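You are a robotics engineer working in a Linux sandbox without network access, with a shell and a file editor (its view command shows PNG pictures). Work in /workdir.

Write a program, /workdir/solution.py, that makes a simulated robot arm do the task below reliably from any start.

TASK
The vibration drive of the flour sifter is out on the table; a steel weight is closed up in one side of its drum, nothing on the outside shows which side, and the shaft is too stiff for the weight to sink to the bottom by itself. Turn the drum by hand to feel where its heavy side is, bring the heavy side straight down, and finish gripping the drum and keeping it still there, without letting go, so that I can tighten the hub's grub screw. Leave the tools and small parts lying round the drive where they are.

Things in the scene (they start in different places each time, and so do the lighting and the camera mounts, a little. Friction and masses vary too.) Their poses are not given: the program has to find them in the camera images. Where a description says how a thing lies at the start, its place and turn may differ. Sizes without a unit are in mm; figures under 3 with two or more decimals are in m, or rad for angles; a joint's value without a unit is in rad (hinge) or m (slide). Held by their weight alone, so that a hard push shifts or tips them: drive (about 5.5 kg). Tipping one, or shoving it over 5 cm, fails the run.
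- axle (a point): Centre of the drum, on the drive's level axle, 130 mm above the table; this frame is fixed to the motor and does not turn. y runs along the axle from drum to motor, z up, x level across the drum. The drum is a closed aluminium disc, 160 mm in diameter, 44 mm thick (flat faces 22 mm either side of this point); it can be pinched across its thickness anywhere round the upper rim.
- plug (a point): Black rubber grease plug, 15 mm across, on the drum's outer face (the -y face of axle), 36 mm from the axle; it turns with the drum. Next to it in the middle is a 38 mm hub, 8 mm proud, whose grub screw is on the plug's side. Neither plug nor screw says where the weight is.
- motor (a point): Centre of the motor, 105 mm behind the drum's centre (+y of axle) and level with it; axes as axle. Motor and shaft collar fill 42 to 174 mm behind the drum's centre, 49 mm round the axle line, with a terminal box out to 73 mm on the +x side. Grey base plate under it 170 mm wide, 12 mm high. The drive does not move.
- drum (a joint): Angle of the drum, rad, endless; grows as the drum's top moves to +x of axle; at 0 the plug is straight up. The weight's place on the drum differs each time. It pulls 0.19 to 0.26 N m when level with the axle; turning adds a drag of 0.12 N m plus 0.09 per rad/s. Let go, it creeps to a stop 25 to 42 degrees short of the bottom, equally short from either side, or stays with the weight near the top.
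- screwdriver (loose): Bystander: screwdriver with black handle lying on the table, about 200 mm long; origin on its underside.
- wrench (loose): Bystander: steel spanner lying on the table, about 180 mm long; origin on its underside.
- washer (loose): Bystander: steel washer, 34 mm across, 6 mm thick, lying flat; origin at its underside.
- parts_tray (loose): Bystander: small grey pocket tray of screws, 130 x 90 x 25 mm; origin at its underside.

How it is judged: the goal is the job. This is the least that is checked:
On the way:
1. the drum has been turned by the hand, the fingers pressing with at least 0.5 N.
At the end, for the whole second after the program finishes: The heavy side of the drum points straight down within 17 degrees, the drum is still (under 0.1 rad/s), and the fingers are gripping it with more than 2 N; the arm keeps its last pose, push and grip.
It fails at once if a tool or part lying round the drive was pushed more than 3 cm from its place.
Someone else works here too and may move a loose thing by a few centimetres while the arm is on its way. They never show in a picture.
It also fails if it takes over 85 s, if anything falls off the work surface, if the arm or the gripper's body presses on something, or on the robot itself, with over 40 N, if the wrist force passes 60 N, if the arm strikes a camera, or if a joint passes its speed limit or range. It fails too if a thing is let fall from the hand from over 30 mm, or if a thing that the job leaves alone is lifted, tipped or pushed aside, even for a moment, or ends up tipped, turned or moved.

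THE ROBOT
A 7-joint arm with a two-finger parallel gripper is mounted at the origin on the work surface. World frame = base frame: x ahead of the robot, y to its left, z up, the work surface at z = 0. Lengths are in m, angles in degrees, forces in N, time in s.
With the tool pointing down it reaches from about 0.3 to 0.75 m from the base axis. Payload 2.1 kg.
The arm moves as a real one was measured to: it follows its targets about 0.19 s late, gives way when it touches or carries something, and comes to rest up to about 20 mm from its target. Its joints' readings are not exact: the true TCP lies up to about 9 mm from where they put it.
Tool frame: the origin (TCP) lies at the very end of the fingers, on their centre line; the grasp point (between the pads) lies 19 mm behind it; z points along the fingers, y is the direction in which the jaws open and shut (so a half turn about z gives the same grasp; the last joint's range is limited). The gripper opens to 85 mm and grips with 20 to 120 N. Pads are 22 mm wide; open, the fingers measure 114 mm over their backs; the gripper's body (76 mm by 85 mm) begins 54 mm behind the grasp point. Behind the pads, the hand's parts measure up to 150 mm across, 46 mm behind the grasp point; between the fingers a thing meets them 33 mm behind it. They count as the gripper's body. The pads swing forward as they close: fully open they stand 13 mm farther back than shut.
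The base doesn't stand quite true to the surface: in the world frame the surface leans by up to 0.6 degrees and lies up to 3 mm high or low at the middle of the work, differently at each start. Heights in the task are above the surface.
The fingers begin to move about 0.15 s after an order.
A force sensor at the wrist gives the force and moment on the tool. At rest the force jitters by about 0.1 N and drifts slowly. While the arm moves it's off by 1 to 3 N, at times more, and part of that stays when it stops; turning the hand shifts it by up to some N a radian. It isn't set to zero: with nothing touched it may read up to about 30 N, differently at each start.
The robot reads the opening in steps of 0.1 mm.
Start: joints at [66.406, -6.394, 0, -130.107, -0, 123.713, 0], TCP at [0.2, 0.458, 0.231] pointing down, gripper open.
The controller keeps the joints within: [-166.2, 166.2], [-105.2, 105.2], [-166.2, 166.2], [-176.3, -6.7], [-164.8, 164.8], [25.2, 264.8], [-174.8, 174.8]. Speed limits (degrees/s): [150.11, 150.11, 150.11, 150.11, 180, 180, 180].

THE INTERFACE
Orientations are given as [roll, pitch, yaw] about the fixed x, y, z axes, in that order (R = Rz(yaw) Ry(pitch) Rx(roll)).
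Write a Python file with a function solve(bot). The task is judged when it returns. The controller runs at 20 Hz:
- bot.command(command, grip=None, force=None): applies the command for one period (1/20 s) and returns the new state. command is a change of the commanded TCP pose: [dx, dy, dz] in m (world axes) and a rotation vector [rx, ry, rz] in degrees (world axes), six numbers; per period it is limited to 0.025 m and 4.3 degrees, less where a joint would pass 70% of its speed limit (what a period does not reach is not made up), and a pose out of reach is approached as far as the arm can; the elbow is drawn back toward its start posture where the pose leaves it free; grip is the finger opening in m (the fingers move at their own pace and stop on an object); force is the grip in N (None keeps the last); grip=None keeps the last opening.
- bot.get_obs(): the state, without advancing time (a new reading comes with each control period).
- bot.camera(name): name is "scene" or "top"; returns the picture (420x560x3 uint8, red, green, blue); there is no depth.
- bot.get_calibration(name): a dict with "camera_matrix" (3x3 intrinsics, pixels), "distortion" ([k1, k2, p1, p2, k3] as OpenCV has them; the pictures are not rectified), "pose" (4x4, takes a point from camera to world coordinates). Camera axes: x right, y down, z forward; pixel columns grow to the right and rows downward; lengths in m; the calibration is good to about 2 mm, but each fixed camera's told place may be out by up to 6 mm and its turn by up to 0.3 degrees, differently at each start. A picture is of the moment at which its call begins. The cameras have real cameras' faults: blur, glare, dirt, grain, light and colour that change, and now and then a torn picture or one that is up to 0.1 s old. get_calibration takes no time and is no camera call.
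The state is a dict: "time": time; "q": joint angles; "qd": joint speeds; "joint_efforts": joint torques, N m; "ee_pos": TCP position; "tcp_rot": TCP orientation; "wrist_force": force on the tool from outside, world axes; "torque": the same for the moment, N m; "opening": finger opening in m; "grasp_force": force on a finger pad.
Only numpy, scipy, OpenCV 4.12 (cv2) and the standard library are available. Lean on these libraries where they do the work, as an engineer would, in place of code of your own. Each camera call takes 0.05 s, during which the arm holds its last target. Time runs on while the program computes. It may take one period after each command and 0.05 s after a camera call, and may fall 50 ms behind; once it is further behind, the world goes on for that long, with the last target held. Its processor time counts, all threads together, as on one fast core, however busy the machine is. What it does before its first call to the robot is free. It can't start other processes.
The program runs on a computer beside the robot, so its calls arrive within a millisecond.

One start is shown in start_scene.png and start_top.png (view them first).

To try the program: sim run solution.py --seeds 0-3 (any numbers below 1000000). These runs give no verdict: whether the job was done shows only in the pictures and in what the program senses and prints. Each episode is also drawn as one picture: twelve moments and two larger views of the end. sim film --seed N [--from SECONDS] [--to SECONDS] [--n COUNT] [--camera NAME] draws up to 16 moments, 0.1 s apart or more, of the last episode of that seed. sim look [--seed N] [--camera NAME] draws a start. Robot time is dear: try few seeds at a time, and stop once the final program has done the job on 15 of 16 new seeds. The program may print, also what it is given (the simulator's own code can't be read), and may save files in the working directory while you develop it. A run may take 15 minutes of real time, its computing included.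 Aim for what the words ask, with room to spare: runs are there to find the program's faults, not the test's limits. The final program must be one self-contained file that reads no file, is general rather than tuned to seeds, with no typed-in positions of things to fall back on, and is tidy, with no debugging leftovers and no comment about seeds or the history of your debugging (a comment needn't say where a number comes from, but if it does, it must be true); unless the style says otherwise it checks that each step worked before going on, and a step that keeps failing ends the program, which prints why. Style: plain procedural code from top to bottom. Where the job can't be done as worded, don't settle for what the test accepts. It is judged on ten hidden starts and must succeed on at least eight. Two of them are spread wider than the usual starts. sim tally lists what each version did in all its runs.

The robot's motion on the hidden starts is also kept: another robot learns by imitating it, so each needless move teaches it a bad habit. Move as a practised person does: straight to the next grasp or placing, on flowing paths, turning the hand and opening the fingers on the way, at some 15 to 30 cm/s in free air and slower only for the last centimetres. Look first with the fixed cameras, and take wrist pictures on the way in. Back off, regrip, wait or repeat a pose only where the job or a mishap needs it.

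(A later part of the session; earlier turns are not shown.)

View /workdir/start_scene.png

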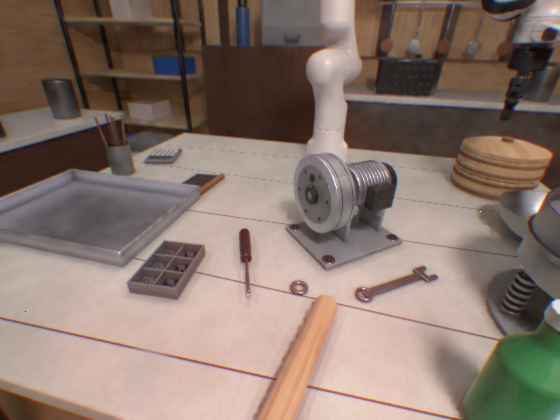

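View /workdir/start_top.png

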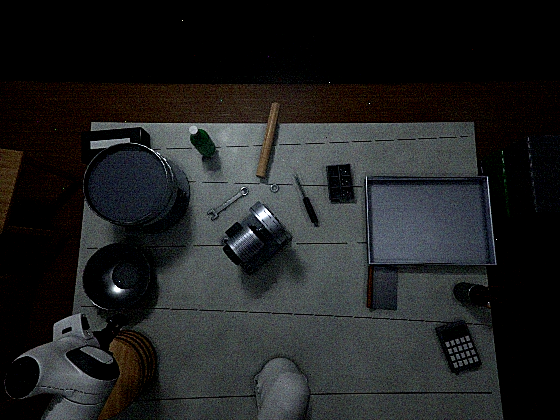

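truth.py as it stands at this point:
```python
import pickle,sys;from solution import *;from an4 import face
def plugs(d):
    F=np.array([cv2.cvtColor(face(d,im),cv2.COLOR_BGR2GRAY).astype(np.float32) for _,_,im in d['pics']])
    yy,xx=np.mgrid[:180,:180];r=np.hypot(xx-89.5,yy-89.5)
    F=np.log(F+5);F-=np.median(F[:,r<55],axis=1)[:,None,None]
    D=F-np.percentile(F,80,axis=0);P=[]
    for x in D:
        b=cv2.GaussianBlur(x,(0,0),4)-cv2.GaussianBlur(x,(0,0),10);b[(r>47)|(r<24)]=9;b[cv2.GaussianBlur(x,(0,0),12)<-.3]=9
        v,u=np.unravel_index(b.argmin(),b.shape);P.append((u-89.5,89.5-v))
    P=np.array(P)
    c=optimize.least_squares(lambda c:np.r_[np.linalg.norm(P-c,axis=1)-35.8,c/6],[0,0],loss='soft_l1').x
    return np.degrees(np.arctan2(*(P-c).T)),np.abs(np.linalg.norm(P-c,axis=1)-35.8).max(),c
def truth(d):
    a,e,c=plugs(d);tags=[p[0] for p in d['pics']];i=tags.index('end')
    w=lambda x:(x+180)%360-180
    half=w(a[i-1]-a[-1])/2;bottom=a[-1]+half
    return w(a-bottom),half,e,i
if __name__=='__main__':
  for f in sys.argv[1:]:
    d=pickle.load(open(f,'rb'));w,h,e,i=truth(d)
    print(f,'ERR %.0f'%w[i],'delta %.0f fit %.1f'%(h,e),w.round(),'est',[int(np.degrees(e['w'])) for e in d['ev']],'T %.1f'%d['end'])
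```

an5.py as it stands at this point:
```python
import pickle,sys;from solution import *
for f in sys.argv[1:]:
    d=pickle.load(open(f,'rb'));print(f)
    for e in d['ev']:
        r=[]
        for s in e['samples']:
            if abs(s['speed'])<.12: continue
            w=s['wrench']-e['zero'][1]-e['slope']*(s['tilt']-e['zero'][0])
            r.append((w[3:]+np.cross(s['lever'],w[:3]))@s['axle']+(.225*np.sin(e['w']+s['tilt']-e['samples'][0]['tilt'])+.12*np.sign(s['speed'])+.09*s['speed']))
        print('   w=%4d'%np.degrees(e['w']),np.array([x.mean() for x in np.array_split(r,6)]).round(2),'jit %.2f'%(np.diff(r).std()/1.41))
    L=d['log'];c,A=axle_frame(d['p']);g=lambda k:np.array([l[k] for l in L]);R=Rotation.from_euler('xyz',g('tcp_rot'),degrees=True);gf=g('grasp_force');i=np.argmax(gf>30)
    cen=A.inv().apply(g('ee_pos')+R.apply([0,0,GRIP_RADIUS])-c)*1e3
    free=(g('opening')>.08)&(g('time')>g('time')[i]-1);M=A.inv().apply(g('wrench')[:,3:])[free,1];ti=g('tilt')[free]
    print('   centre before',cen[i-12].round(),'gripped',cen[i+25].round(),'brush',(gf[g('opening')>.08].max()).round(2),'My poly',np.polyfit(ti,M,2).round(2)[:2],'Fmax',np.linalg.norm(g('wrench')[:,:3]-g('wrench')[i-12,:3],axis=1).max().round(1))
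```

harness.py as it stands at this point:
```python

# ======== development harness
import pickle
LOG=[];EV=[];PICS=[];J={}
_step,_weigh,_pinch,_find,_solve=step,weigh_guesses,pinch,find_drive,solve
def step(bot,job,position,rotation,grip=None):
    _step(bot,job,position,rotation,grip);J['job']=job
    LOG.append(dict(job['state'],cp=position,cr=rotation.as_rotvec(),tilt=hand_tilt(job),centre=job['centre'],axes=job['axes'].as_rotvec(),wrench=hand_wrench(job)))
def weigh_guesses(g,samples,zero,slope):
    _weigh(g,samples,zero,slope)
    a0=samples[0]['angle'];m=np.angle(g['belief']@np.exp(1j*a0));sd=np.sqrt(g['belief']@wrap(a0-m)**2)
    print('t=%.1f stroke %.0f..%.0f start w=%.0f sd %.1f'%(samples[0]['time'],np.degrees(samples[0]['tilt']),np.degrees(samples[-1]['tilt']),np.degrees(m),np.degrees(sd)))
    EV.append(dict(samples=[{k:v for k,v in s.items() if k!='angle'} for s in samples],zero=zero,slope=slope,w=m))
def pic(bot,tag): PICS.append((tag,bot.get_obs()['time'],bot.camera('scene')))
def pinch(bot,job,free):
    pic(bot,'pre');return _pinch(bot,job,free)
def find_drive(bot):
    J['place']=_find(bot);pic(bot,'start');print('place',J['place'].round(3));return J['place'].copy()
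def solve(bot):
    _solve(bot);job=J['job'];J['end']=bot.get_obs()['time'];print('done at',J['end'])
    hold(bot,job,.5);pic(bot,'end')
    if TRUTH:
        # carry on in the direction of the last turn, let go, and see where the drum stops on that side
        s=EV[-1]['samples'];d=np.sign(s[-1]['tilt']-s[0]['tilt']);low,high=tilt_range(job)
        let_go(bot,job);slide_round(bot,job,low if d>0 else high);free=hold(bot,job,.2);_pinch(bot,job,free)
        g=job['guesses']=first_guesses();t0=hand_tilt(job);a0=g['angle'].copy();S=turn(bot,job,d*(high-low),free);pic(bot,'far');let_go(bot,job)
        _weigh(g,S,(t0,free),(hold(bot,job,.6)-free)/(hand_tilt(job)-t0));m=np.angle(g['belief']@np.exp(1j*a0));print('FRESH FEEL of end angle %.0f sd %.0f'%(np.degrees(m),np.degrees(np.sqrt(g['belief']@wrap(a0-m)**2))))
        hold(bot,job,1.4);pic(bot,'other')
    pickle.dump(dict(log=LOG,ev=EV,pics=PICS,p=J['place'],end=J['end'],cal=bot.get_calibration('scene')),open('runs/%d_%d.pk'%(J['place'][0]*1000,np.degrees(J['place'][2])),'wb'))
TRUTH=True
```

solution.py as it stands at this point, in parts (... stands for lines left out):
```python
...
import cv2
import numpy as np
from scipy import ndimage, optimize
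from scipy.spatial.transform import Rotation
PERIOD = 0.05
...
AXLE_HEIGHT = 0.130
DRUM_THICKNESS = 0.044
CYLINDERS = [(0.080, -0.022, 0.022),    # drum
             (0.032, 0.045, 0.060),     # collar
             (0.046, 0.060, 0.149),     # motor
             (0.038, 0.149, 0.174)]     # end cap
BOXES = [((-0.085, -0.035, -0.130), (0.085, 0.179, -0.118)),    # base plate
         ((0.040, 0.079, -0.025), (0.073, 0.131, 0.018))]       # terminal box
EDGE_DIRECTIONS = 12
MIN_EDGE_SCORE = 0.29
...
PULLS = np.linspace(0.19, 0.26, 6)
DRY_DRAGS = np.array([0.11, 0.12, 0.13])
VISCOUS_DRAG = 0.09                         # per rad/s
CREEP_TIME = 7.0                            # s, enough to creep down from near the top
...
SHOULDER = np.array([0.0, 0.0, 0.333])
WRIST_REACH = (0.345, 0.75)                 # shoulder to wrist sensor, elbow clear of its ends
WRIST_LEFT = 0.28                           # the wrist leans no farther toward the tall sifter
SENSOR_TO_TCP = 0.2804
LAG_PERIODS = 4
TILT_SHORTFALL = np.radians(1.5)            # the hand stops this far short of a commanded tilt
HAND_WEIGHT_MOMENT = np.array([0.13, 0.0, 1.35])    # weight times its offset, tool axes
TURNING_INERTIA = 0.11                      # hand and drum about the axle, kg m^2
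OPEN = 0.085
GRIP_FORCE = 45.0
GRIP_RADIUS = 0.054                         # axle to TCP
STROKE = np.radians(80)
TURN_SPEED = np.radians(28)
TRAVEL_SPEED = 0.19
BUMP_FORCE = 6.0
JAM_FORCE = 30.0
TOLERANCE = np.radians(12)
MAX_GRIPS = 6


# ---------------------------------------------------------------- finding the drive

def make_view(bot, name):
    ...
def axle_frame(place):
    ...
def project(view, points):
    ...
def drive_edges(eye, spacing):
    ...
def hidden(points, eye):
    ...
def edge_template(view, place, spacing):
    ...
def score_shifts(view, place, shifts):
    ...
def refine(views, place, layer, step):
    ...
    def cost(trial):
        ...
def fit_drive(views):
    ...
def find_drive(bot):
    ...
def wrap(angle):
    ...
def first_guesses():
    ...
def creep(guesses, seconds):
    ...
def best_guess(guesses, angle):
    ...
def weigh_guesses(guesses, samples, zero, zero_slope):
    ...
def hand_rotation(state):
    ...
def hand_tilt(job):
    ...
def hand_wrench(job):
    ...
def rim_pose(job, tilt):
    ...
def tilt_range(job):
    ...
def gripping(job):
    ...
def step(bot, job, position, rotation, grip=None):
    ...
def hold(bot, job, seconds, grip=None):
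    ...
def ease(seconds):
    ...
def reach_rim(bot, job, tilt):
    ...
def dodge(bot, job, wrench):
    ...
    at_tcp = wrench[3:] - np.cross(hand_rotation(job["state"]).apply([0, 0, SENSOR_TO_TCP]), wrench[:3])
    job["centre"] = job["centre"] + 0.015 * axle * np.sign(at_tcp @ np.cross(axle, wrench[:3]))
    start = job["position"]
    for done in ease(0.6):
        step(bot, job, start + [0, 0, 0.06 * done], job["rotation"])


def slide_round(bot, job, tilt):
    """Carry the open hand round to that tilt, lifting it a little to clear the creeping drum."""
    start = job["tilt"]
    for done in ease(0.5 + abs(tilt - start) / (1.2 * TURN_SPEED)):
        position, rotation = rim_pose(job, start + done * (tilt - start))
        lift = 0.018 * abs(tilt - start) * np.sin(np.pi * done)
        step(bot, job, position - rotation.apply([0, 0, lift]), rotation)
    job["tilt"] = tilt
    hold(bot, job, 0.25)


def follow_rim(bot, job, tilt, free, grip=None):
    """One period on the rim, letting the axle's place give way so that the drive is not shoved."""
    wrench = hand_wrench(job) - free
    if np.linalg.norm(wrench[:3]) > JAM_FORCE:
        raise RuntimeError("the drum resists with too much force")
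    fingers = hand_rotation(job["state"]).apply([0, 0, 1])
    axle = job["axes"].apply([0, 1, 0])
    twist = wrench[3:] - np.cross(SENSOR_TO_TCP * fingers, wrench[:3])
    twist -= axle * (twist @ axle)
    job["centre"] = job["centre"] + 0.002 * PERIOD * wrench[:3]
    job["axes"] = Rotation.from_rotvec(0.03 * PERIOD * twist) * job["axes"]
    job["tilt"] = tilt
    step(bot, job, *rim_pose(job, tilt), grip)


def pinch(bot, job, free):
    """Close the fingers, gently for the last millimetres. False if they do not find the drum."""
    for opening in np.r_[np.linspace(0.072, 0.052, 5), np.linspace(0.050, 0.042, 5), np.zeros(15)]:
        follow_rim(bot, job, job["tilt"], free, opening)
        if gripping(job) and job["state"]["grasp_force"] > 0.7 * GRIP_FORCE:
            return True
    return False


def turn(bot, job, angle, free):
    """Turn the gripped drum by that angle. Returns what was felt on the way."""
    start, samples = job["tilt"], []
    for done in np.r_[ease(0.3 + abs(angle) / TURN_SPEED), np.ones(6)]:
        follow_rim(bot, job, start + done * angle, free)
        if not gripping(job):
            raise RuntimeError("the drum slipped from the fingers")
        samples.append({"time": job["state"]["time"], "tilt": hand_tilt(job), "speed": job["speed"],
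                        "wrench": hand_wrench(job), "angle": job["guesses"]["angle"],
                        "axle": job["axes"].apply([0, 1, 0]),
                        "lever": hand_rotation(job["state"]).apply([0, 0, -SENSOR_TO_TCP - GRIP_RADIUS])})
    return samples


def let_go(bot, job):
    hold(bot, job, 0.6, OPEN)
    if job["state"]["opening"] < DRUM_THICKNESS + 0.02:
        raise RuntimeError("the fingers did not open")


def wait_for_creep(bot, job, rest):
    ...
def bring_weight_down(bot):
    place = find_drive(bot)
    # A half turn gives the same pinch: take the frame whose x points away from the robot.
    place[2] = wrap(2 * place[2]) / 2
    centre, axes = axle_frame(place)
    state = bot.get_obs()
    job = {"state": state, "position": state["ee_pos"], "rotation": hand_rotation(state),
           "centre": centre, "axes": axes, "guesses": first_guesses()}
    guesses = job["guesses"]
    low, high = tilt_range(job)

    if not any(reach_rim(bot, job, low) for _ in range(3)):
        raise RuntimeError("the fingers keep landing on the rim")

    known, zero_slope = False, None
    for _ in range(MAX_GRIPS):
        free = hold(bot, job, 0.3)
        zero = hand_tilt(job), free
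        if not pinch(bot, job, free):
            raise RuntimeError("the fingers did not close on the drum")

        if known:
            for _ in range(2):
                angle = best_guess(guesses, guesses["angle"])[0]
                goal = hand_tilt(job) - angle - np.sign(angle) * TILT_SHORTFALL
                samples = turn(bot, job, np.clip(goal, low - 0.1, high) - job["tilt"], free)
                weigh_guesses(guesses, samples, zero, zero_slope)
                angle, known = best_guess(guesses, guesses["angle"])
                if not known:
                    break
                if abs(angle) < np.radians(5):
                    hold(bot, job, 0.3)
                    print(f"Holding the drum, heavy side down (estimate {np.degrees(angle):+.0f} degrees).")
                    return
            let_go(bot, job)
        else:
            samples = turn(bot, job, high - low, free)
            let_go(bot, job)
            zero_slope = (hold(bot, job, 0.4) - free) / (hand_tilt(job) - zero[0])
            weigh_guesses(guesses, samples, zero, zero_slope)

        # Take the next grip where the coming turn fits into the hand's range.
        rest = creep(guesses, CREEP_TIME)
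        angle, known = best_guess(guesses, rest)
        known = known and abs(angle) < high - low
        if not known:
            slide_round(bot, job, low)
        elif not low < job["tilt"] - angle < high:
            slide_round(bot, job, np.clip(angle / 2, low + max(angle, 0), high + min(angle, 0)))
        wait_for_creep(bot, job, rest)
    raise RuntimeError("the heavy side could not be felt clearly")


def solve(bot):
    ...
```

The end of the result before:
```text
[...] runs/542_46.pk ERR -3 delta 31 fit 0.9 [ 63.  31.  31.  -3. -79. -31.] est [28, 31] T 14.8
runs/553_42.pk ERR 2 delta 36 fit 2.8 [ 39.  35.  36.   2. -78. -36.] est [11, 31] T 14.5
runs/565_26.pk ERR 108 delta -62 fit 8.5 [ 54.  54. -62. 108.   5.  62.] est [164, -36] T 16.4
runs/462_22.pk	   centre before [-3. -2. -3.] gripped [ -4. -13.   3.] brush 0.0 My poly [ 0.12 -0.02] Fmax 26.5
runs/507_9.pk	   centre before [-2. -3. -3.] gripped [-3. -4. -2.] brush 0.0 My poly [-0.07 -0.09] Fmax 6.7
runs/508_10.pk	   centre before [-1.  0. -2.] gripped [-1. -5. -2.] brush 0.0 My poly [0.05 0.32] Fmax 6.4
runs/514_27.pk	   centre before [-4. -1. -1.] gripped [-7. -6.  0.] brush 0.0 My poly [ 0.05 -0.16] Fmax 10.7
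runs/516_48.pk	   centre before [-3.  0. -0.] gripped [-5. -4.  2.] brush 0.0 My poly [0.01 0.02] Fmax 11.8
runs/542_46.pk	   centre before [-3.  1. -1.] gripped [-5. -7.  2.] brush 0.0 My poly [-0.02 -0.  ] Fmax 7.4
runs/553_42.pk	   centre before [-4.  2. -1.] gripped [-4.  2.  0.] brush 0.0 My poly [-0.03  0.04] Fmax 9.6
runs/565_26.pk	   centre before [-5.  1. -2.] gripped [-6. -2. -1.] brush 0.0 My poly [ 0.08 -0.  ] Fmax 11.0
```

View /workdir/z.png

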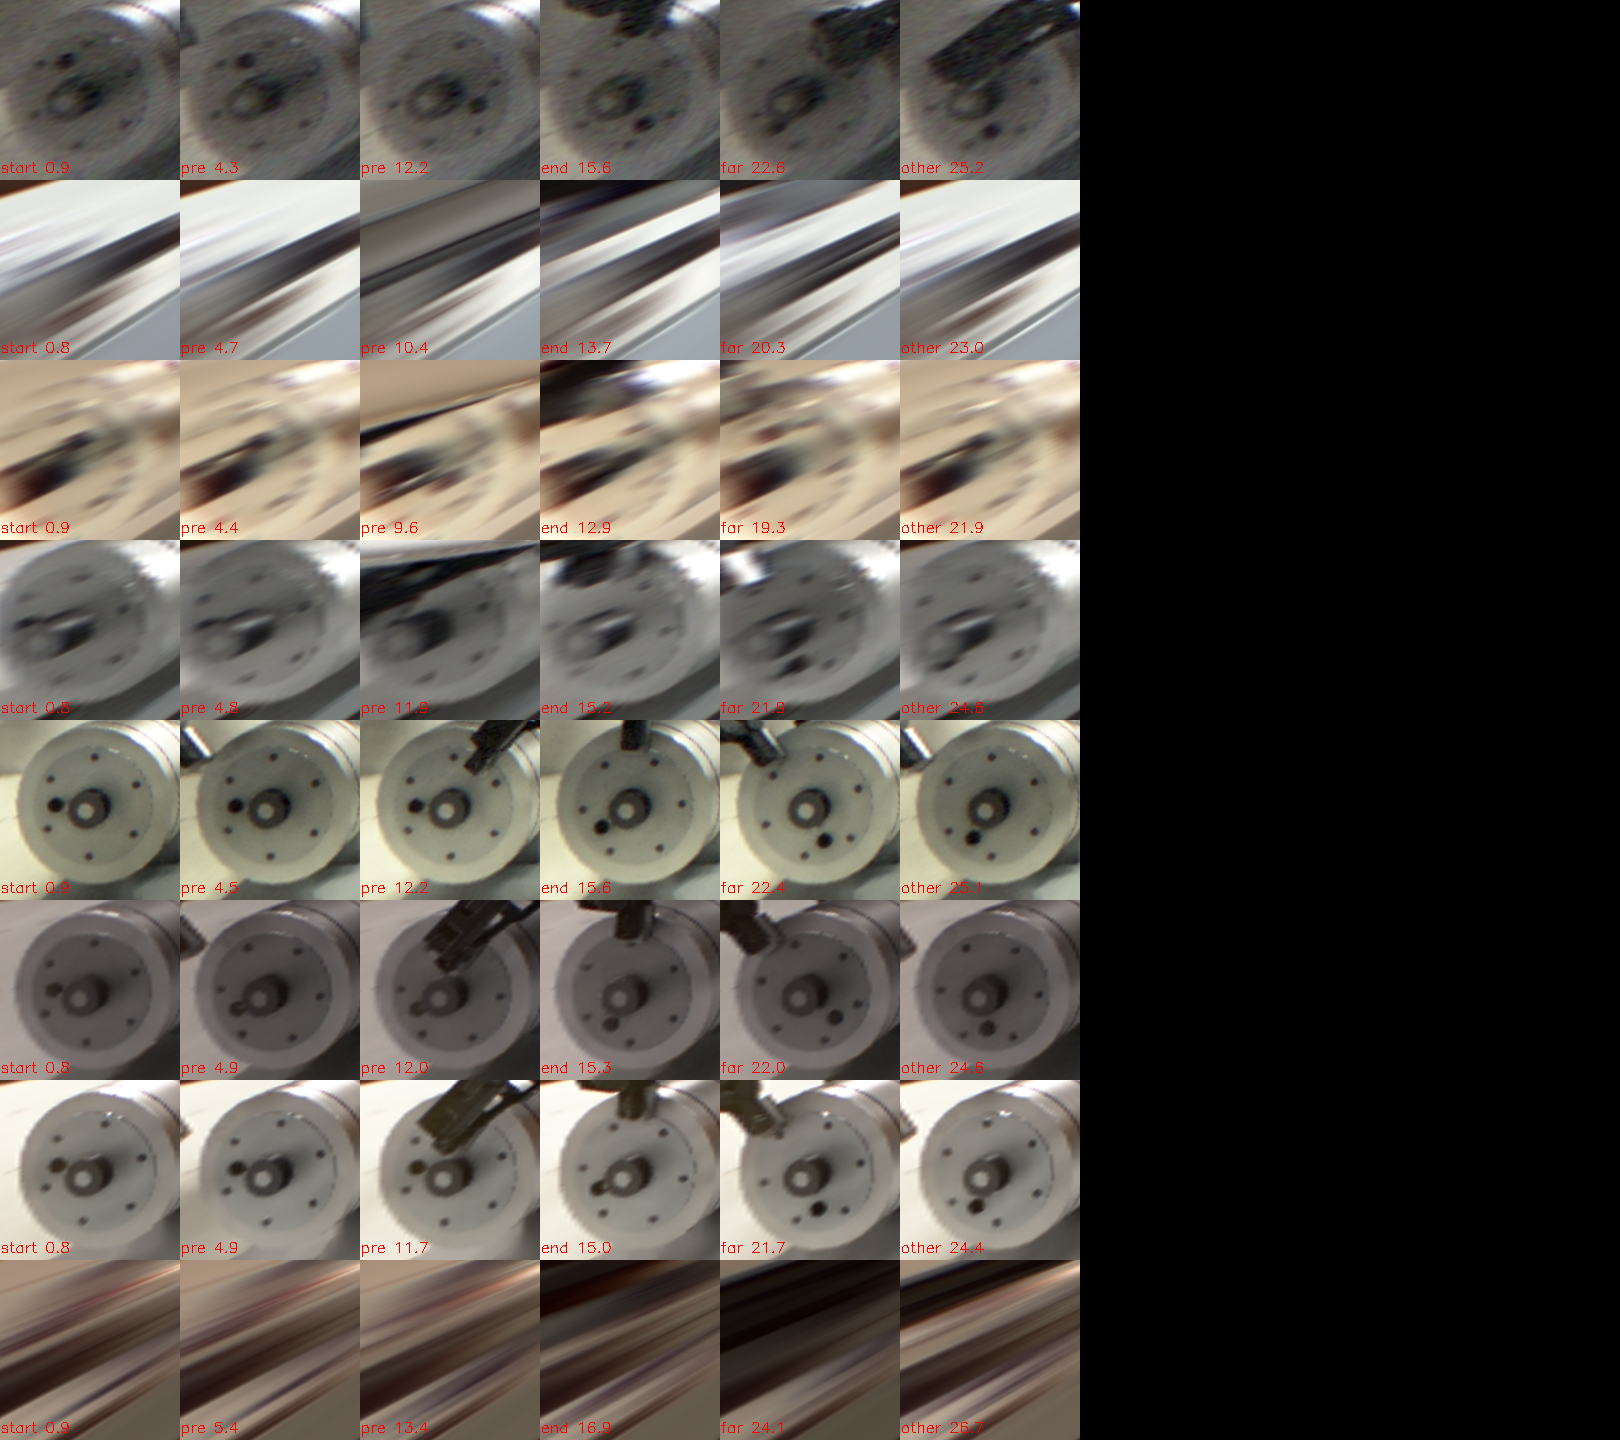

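```bash
cd /workdir; python3 an4.py runs/462_22.pk; python3 -c "
import cv2;cv2.imwrite('z.png',cv2.resize(cv2.imread('z.png')[:,180:1080],None,fx=2,fy=2,interpolation=cv2.INTER_CUBIC))"
```

View /workdir/d.png

View /workdir/z.png

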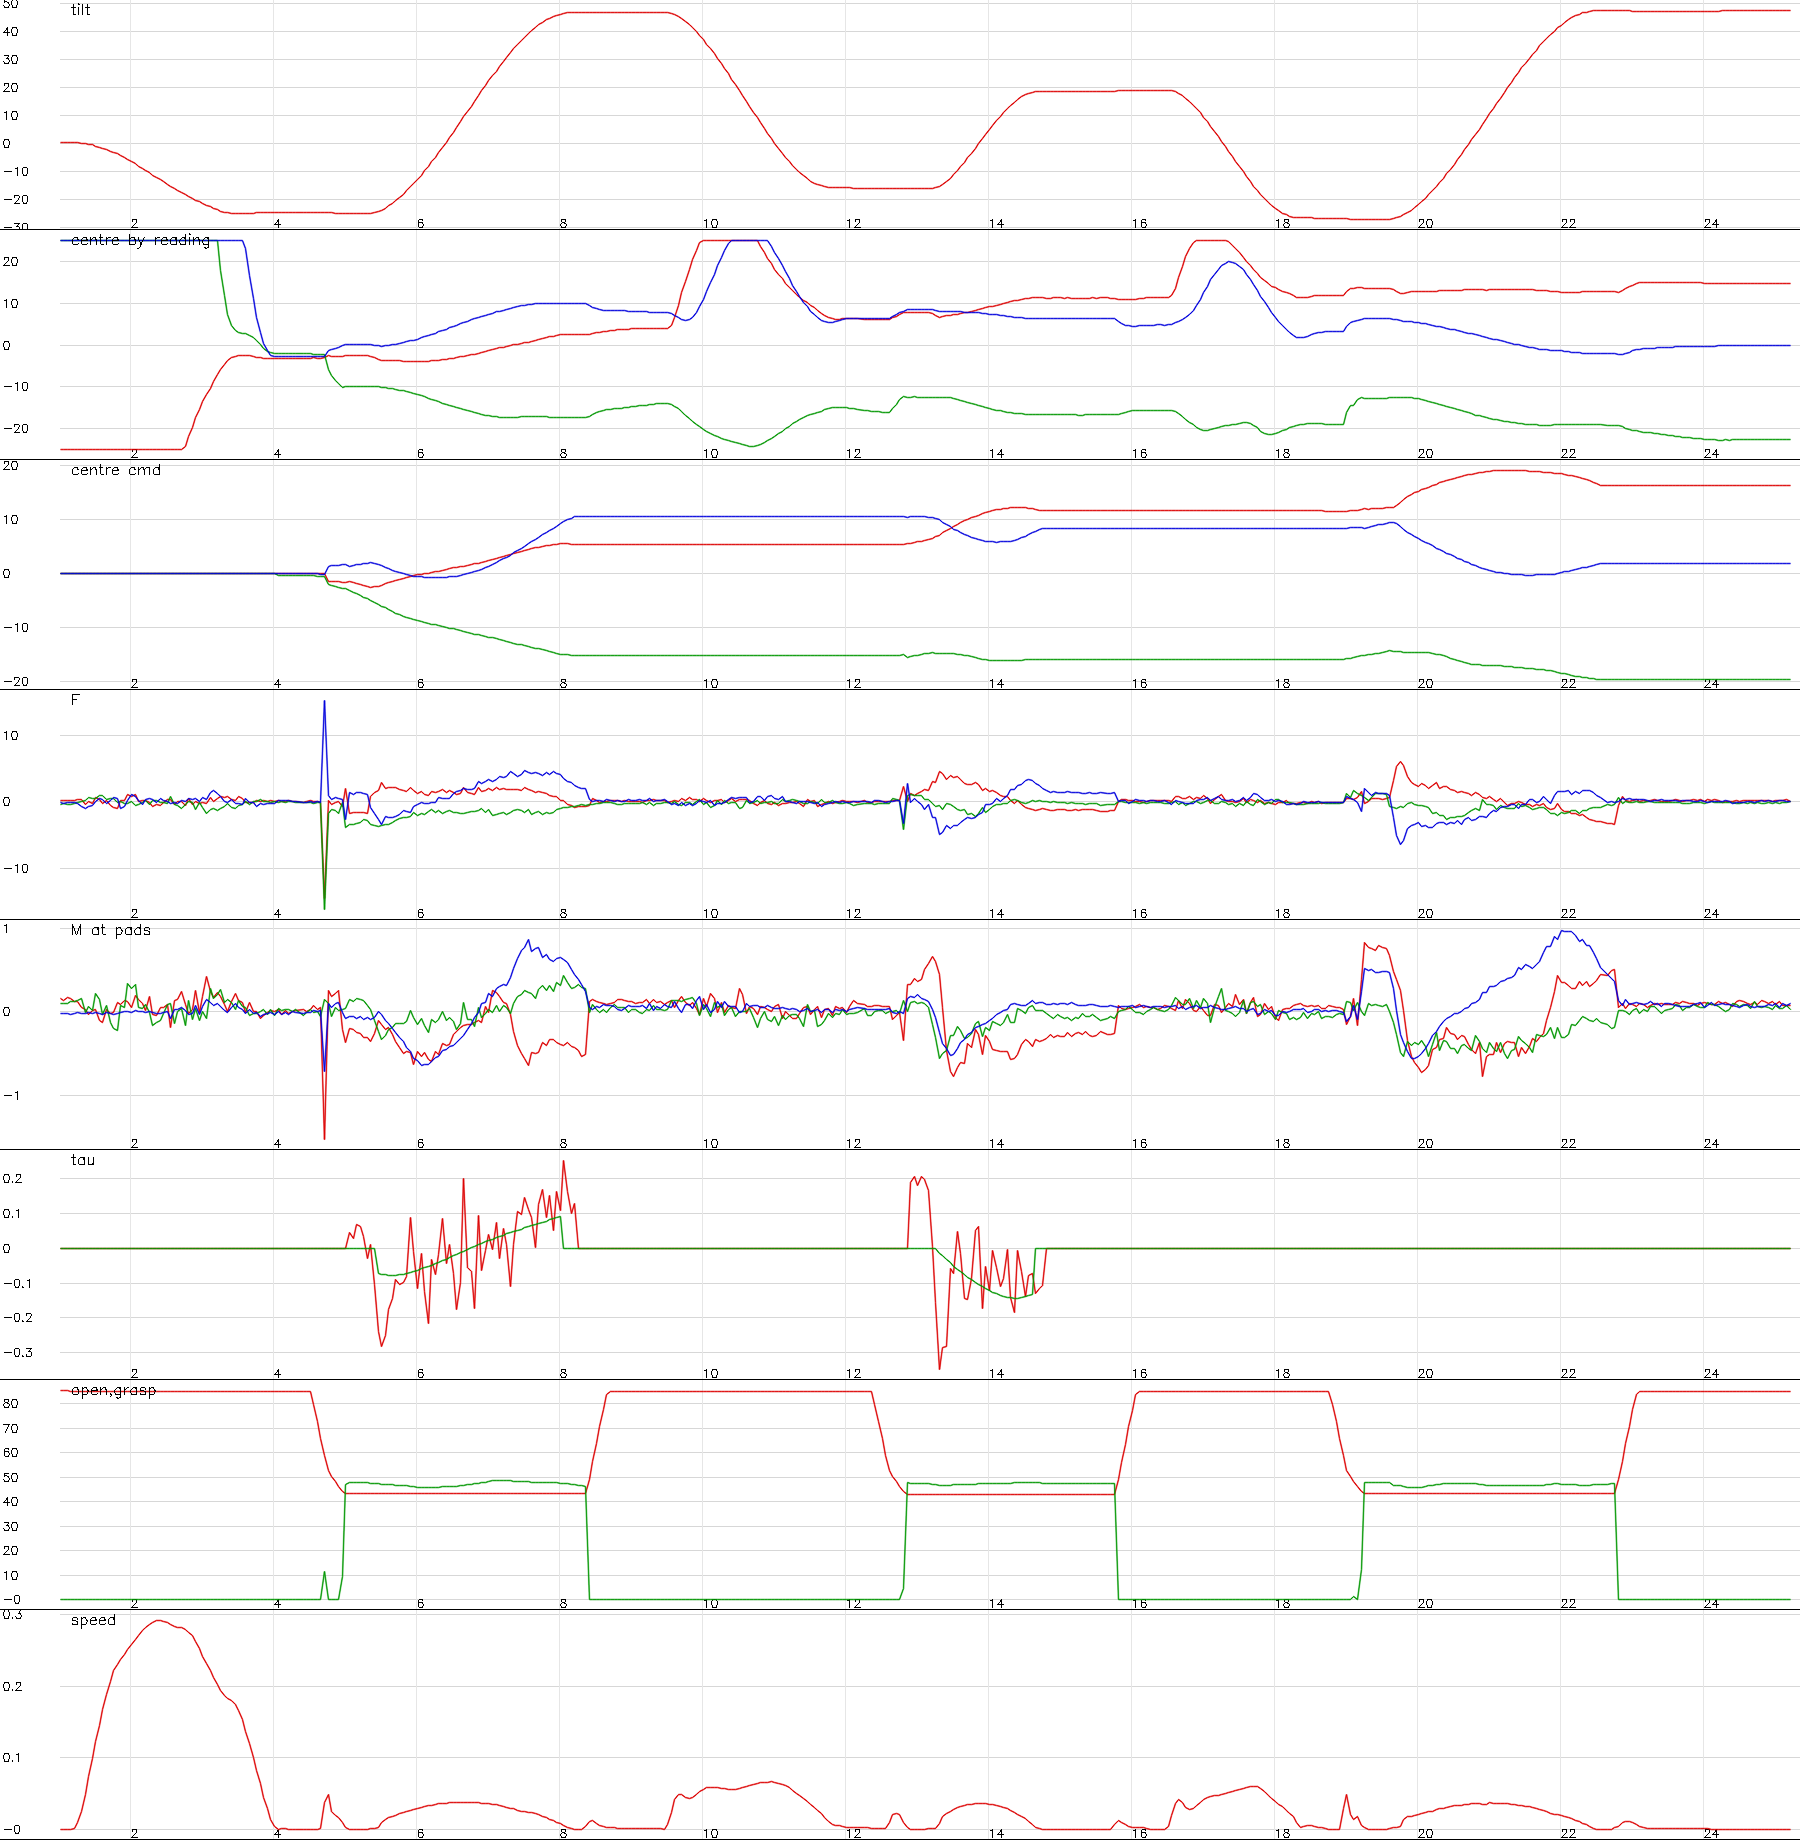

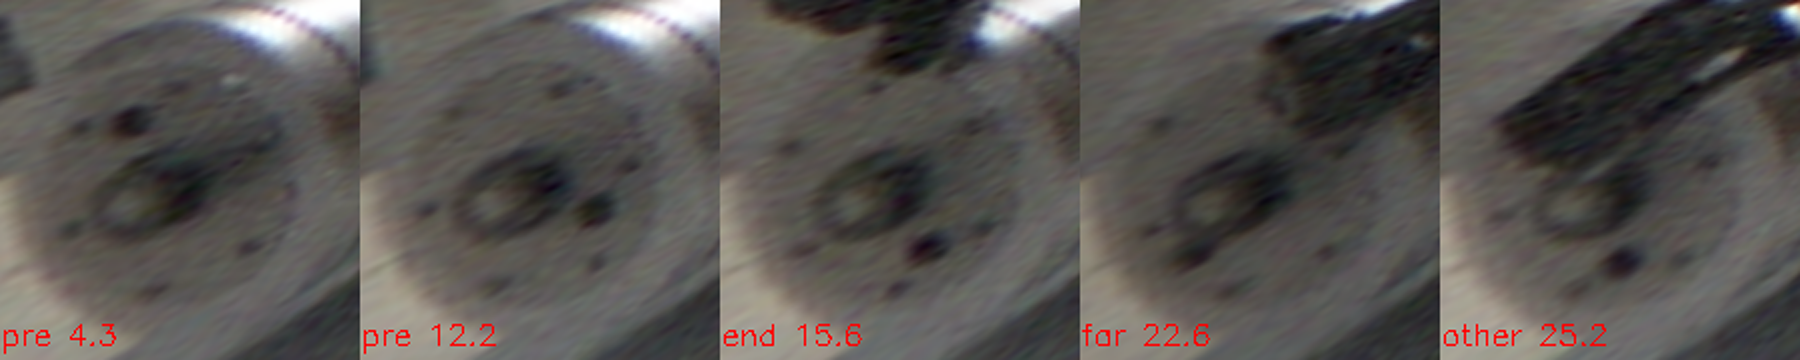

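```bash
cd /workdir; python3 - <<'E'
s=open('solution.py').read()
def rep(a,b):
    global s
    assert s.count(a)==1,a
    s=s.replace(a,b)
rep('''    if np.linalg.norm(wrench[:3]) > JAM_FORCE:
''','''    job["load"] += 0.2 * (np.linalg.norm(wrench[:3]) - job["load"])
    if job["load"] > JAM_FORCE:
''')
rep("JAM_FORCE = 30.0","JAM_FORCE = 22.0")
rep('''"axes": axes, "guesses": first_guesses()}''','''"axes": axes, "load": 0.0, "guesses": first_guesses()}''')
rep("np.r_[np.linspace(0.072, 0.052, 5), np.linspace(0.050, 0.042, 5), np.zeros(15)]","np.r_[np.linspace(0.078, 0.066, 3), np.linspace(0.063, 0.042, 9), np.zeros(15)]")
rep('''"wrench": hand_wrench(job), "angle": job["guesses"]["angle"],
''','''"wrench": hand_wrench(job), "angle": job["guesses"]["angle"],
                        "position": job["state"]["ee_pos"],
''')
rep('''def slide_round(bot, job, tilt):
    """Carry the open hand round to that tilt, lifting it a little to clear the creeping drum."""
    start = job["tilt"]
    for done in ease(0.5 + abs(tilt - start) / (1.2 * TURN_SPEED)):
''','''def slide_round(bot, job, tilt, centre):
    """Carry the open hand round `centre` to that tilt, lifted a little to clear the creeping drum."""
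    start, old_centre = job["tilt"], job["centre"]
    for done in ease(0.5 + abs(tilt - start) / (1.2 * TURN_SPEED)):
        job["centre"] = old_centre + done * (centre - old_centre)
''')
rep('''def let_go(bot, job):''','''def turning_centre(job, samples):
    """The centre of the arc that the drum made the hand follow."""
    x, y, z = job["axes"].inv().apply([sample["position"] - job["centre"] for sample in samples]).T
    spokes = np.exp(-1j * np.array([sample["tilt"] for sample in samples]))
    centre = np.polyfit(spokes, x + 1j * z, 1)[1]
    return job["centre"] + job["axes"].apply([centre.real, y.mean(), centre.imag])


def let_go(bot, job):''')
rep('''            samples = turn(bot, job, high - low, free)
''','''            samples = turn(bot, job, high - low, free)
            centre = turning_centre(job, samples)
''')
rep("slide_round(bot, job, low)","slide_round(bot, job, low, centre)")
rep("            slide_round(bot, job, np.clip(angle / 2, low + max(angle, 0), high + min(angle, 0)))","            tilt = np.clip(angle / 2, low + max(angle, 0), high + min(angle, 0))\n            slide_round(bot, job, tilt, centre)")
open('solution.py','w').write(s)
h=open('harness.py').read()
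h=h.replace("low if d>0 else high)","low if d>0 else high,turning_centre(job,EV[0]['samples']))")
open('harness.py','w').write(h)
E
mv runs/* old; cat solution.py harness.py > dev.py; sim run dev.py --seeds 200-207 | grep -v "drawn\|printed";  python3 truth.py runs/*; python3 an5.py runs/* | grep -v w= | paste - -; python3 an4.py runs/*
```

View /workdir/z.png

```text
seed 200: ran (24.27 s, 0.47 s of it while the program computed)
  peaks (forces smoothed over 0.04 s; joint_speed as a share of its limit): {'wrist_N': 8.29, 'joint_speed': 0.4}
    place [0.528 0.035 0.389]
    t=5.4 stroke -31..42 start w=-26 sd 9.7
    t=11.1 stroke 42..11 start w=30 sd 3.3
    Holding the drum, heavy side down (estimate -1 degrees).
    done at 13.125
    FRESH FEEL of end angle -12 sd 17
seed 201: ran (27.77 s, 0.53 s of it while the program computed)
  peaks (forces smoothed over 0.04 s; joint_speed as a share of its limit): {'wrist_N': 9.61, 'joint_speed': 0.36}
    place [0.499 0.022 0.577]
    t=5.5 stroke -35..44 start w=-178 sd 15.4
    t=13.6 stroke -16..19 start w=-34 sd 4.6
    Holding the drum, heavy side down (estimate +1 degrees).
    done at 15.825
    FRESH FEEL of end angle 9 sd 13
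seed 202: ran (27.77 s, 0.47 s of it while the program computed)
  peaks (forces smoothed over 0.04 s; joint_speed as a share of its limit): {'wrist_N': 9.23, 'joint_speed': 0.4}
    place [ 0.509 -0.083  0.194]
    t=5.9 stroke -32..46 start w=-174 sd 12.1
    t=14.0 stroke -15..17 start w=-31 sd 4.2
    Holding the drum, heavy side down (estimate +1 degrees).
    done at 16.0167
    FRESH FEEL of end angle -1 sd 12
seed 203: ran (24.93 s, 0.48 s of it while the program computed)
  peaks (forces smoothed over 0.04 s; joint_speed as a share of its limit): {'wrist_N': 9.34, 'joint_speed': 0.33}
    place [0.507 0.018 0.892]
    t=5.5 stroke -40..39 start w=-29 sd 8.9
    t=11.5 stroke 39..6 start w=33 sd 4.2
    Holding the drum, heavy side down (estimate -0 degrees).
    done at 13.5833
    FRESH FEEL of end angle -18 sd 18
seed 204: ran (26.25 s, 0.55 s of it while the program computed)
  peaks (forces smoothed over 0.04 s; joint_speed as a share of its limit): {'wrist_N': 8.05, 'joint_speed': 0.33}
    place [ 0.485 -0.053  0.273]
    t=5.8 stroke -30..47 start w=30 sd 8.3
    t=12.9 stroke 47..13 start w=33 sd 4.8
    Holding the drum, heavy side down (estimate -1 degrees).
    done at 15.05
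    FRESH FEEL of end angle 1 sd 17
seed 205: ran (27.12 s, 0.57 s of it while the program computed)
  peaks (forces smoothed over 0.04 s; joint_speed as a share of its limit): {'wrist_N': 10.91, 'joint_speed': 0.39}
    place [0.475 0.104 0.456]
    t=5.1 stroke -27..48 start w=-169 sd 15.6
    t=13.2 stroke -17..20 start w=-34 sd 4.6
    Holding the drum, heavy side down (estimate +2 degrees).
    done at 15.4167
    FRESH FEEL of end angle 8 sd 13
seed 206: ran (25.1 s, 0.6 s of it while the program computed)
  peaks (forces smoothed over 0.04 s; joint_speed as a share of its limit): {'wrist_N': 9.05, 'joint_speed': 0.3}
    place [ 0.459 -0.061  0.334]
    t=5.8 stroke -26..47 start w=-21 sd 16.3
    t=11.9 stroke 47..15 start w=31 sd 4.2
    Holding the drum, heavy side down (estimate -1 degrees).
    done at 14.0
    FRESH FEEL of end angle 15 sd 17
seed 207: ran (28.18 s, 0.63 s of it while the program computed)
  peaks (forces smoothed over 0.04 s; joint_speed as a share of its limit): {'wrist_N': 9.79, 'joint_speed': 0.41}
    place [ 0.506 -0.041  0.551]
    t=5.9 stroke -37..42 start w=-151 sd 23.6
    t=14.0 stroke -17..19 start w=-36 sd 9.1
    Holding the drum, heavy side down (estimate +0 degrees).
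    done at 16.1833
    FRESH FEEL of end angle 5 sd 12
8 run
runs/459_19.pk ERR -52 delta -34 fit 83.1 [ 54. 158. -34. -52. -64.  34.] est [-20, 31] T 14.0
runs/475_26.pk ERR 6 delta -33 fit 2.9 [-162. -162.  -33.    6.   82.   33.] est [-169, -34] T 15.4
runs/485_15.pk ERR -78 delta 81 fit 9.5 [-101. -145.   81.  -78.  -62.  -81.] est [30, 32] T 15.1
runs/499_33.pk ERR -4 delta -31 fit 7.1 [-170. -172.  -31.   -4.   77.   31.] est [-177, -34] T 15.8
runs/506_31.pk ERR -46 delta 12 fit 4.8 [171. 170.  12. -46.  43. -12.] est [-151, -35] T 16.2
runs/507_51.pk ERR 5 delta 40 fit 2.3 [-53. -40.  40.   5. -80. -40.] est [-29, 32] T 13.6
runs/509_11.pk ERR -15 delta -65 fit 21.1 [-64. -66. -65. -15.  -2.  65.] est [-173, -31] T 16.0
runs/528_22.pk ERR 1 delta 31 fit 1.6 [-49. -30.  31.   1. -74. -31.] est [-25, 29] T 13.1
runs/459_19.pk	   centre before [-4. -2. -2.] gripped [-3. -4. -0.] brush 0.0 My poly [ 0.23 -0.26] Fmax 5.5
runs/475_26.pk	   centre before [-4. -2. -3.] gripped [-5. -8.  1.] brush 0.0 My poly [0.14 0.01] Fmax 8.5
runs/485_15.pk	   centre before [-4. -2. -2.] gripped [-6. -3. -2.] brush 0.0 My poly [ 0.06 -0.11] Fmax 6.4
runs/499_33.pk	   centre before [-4. -1. -1.] gripped [-3. -5. -0.] brush 0.0 My poly [ 0.04 -0.04] Fmax 7.6
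runs/506_31.pk	   centre before [-3. -0. -0.] gripped [-4. -9.  4.] brush 0.0 My poly [ 0.06 -0.07] Fmax 6.5
runs/507_51.pk	   centre before [-4.  1. -2.] gripped [-4. -3. -1.] brush 0.0 My poly [-0.04 -0.07] Fmax 7.5
runs/509_11.pk	   centre before [-4. -3. -2.] gripped [-3. -3. -1.] brush 0.0 My poly [0.1  0.08] Fmax 10.8
runs/528_22.pk	   centre before [-4. -1. -3.] gripped [-5. -4.  2.] brush 0.0 My poly [-0.06  0.17] Fmax 7.5
```

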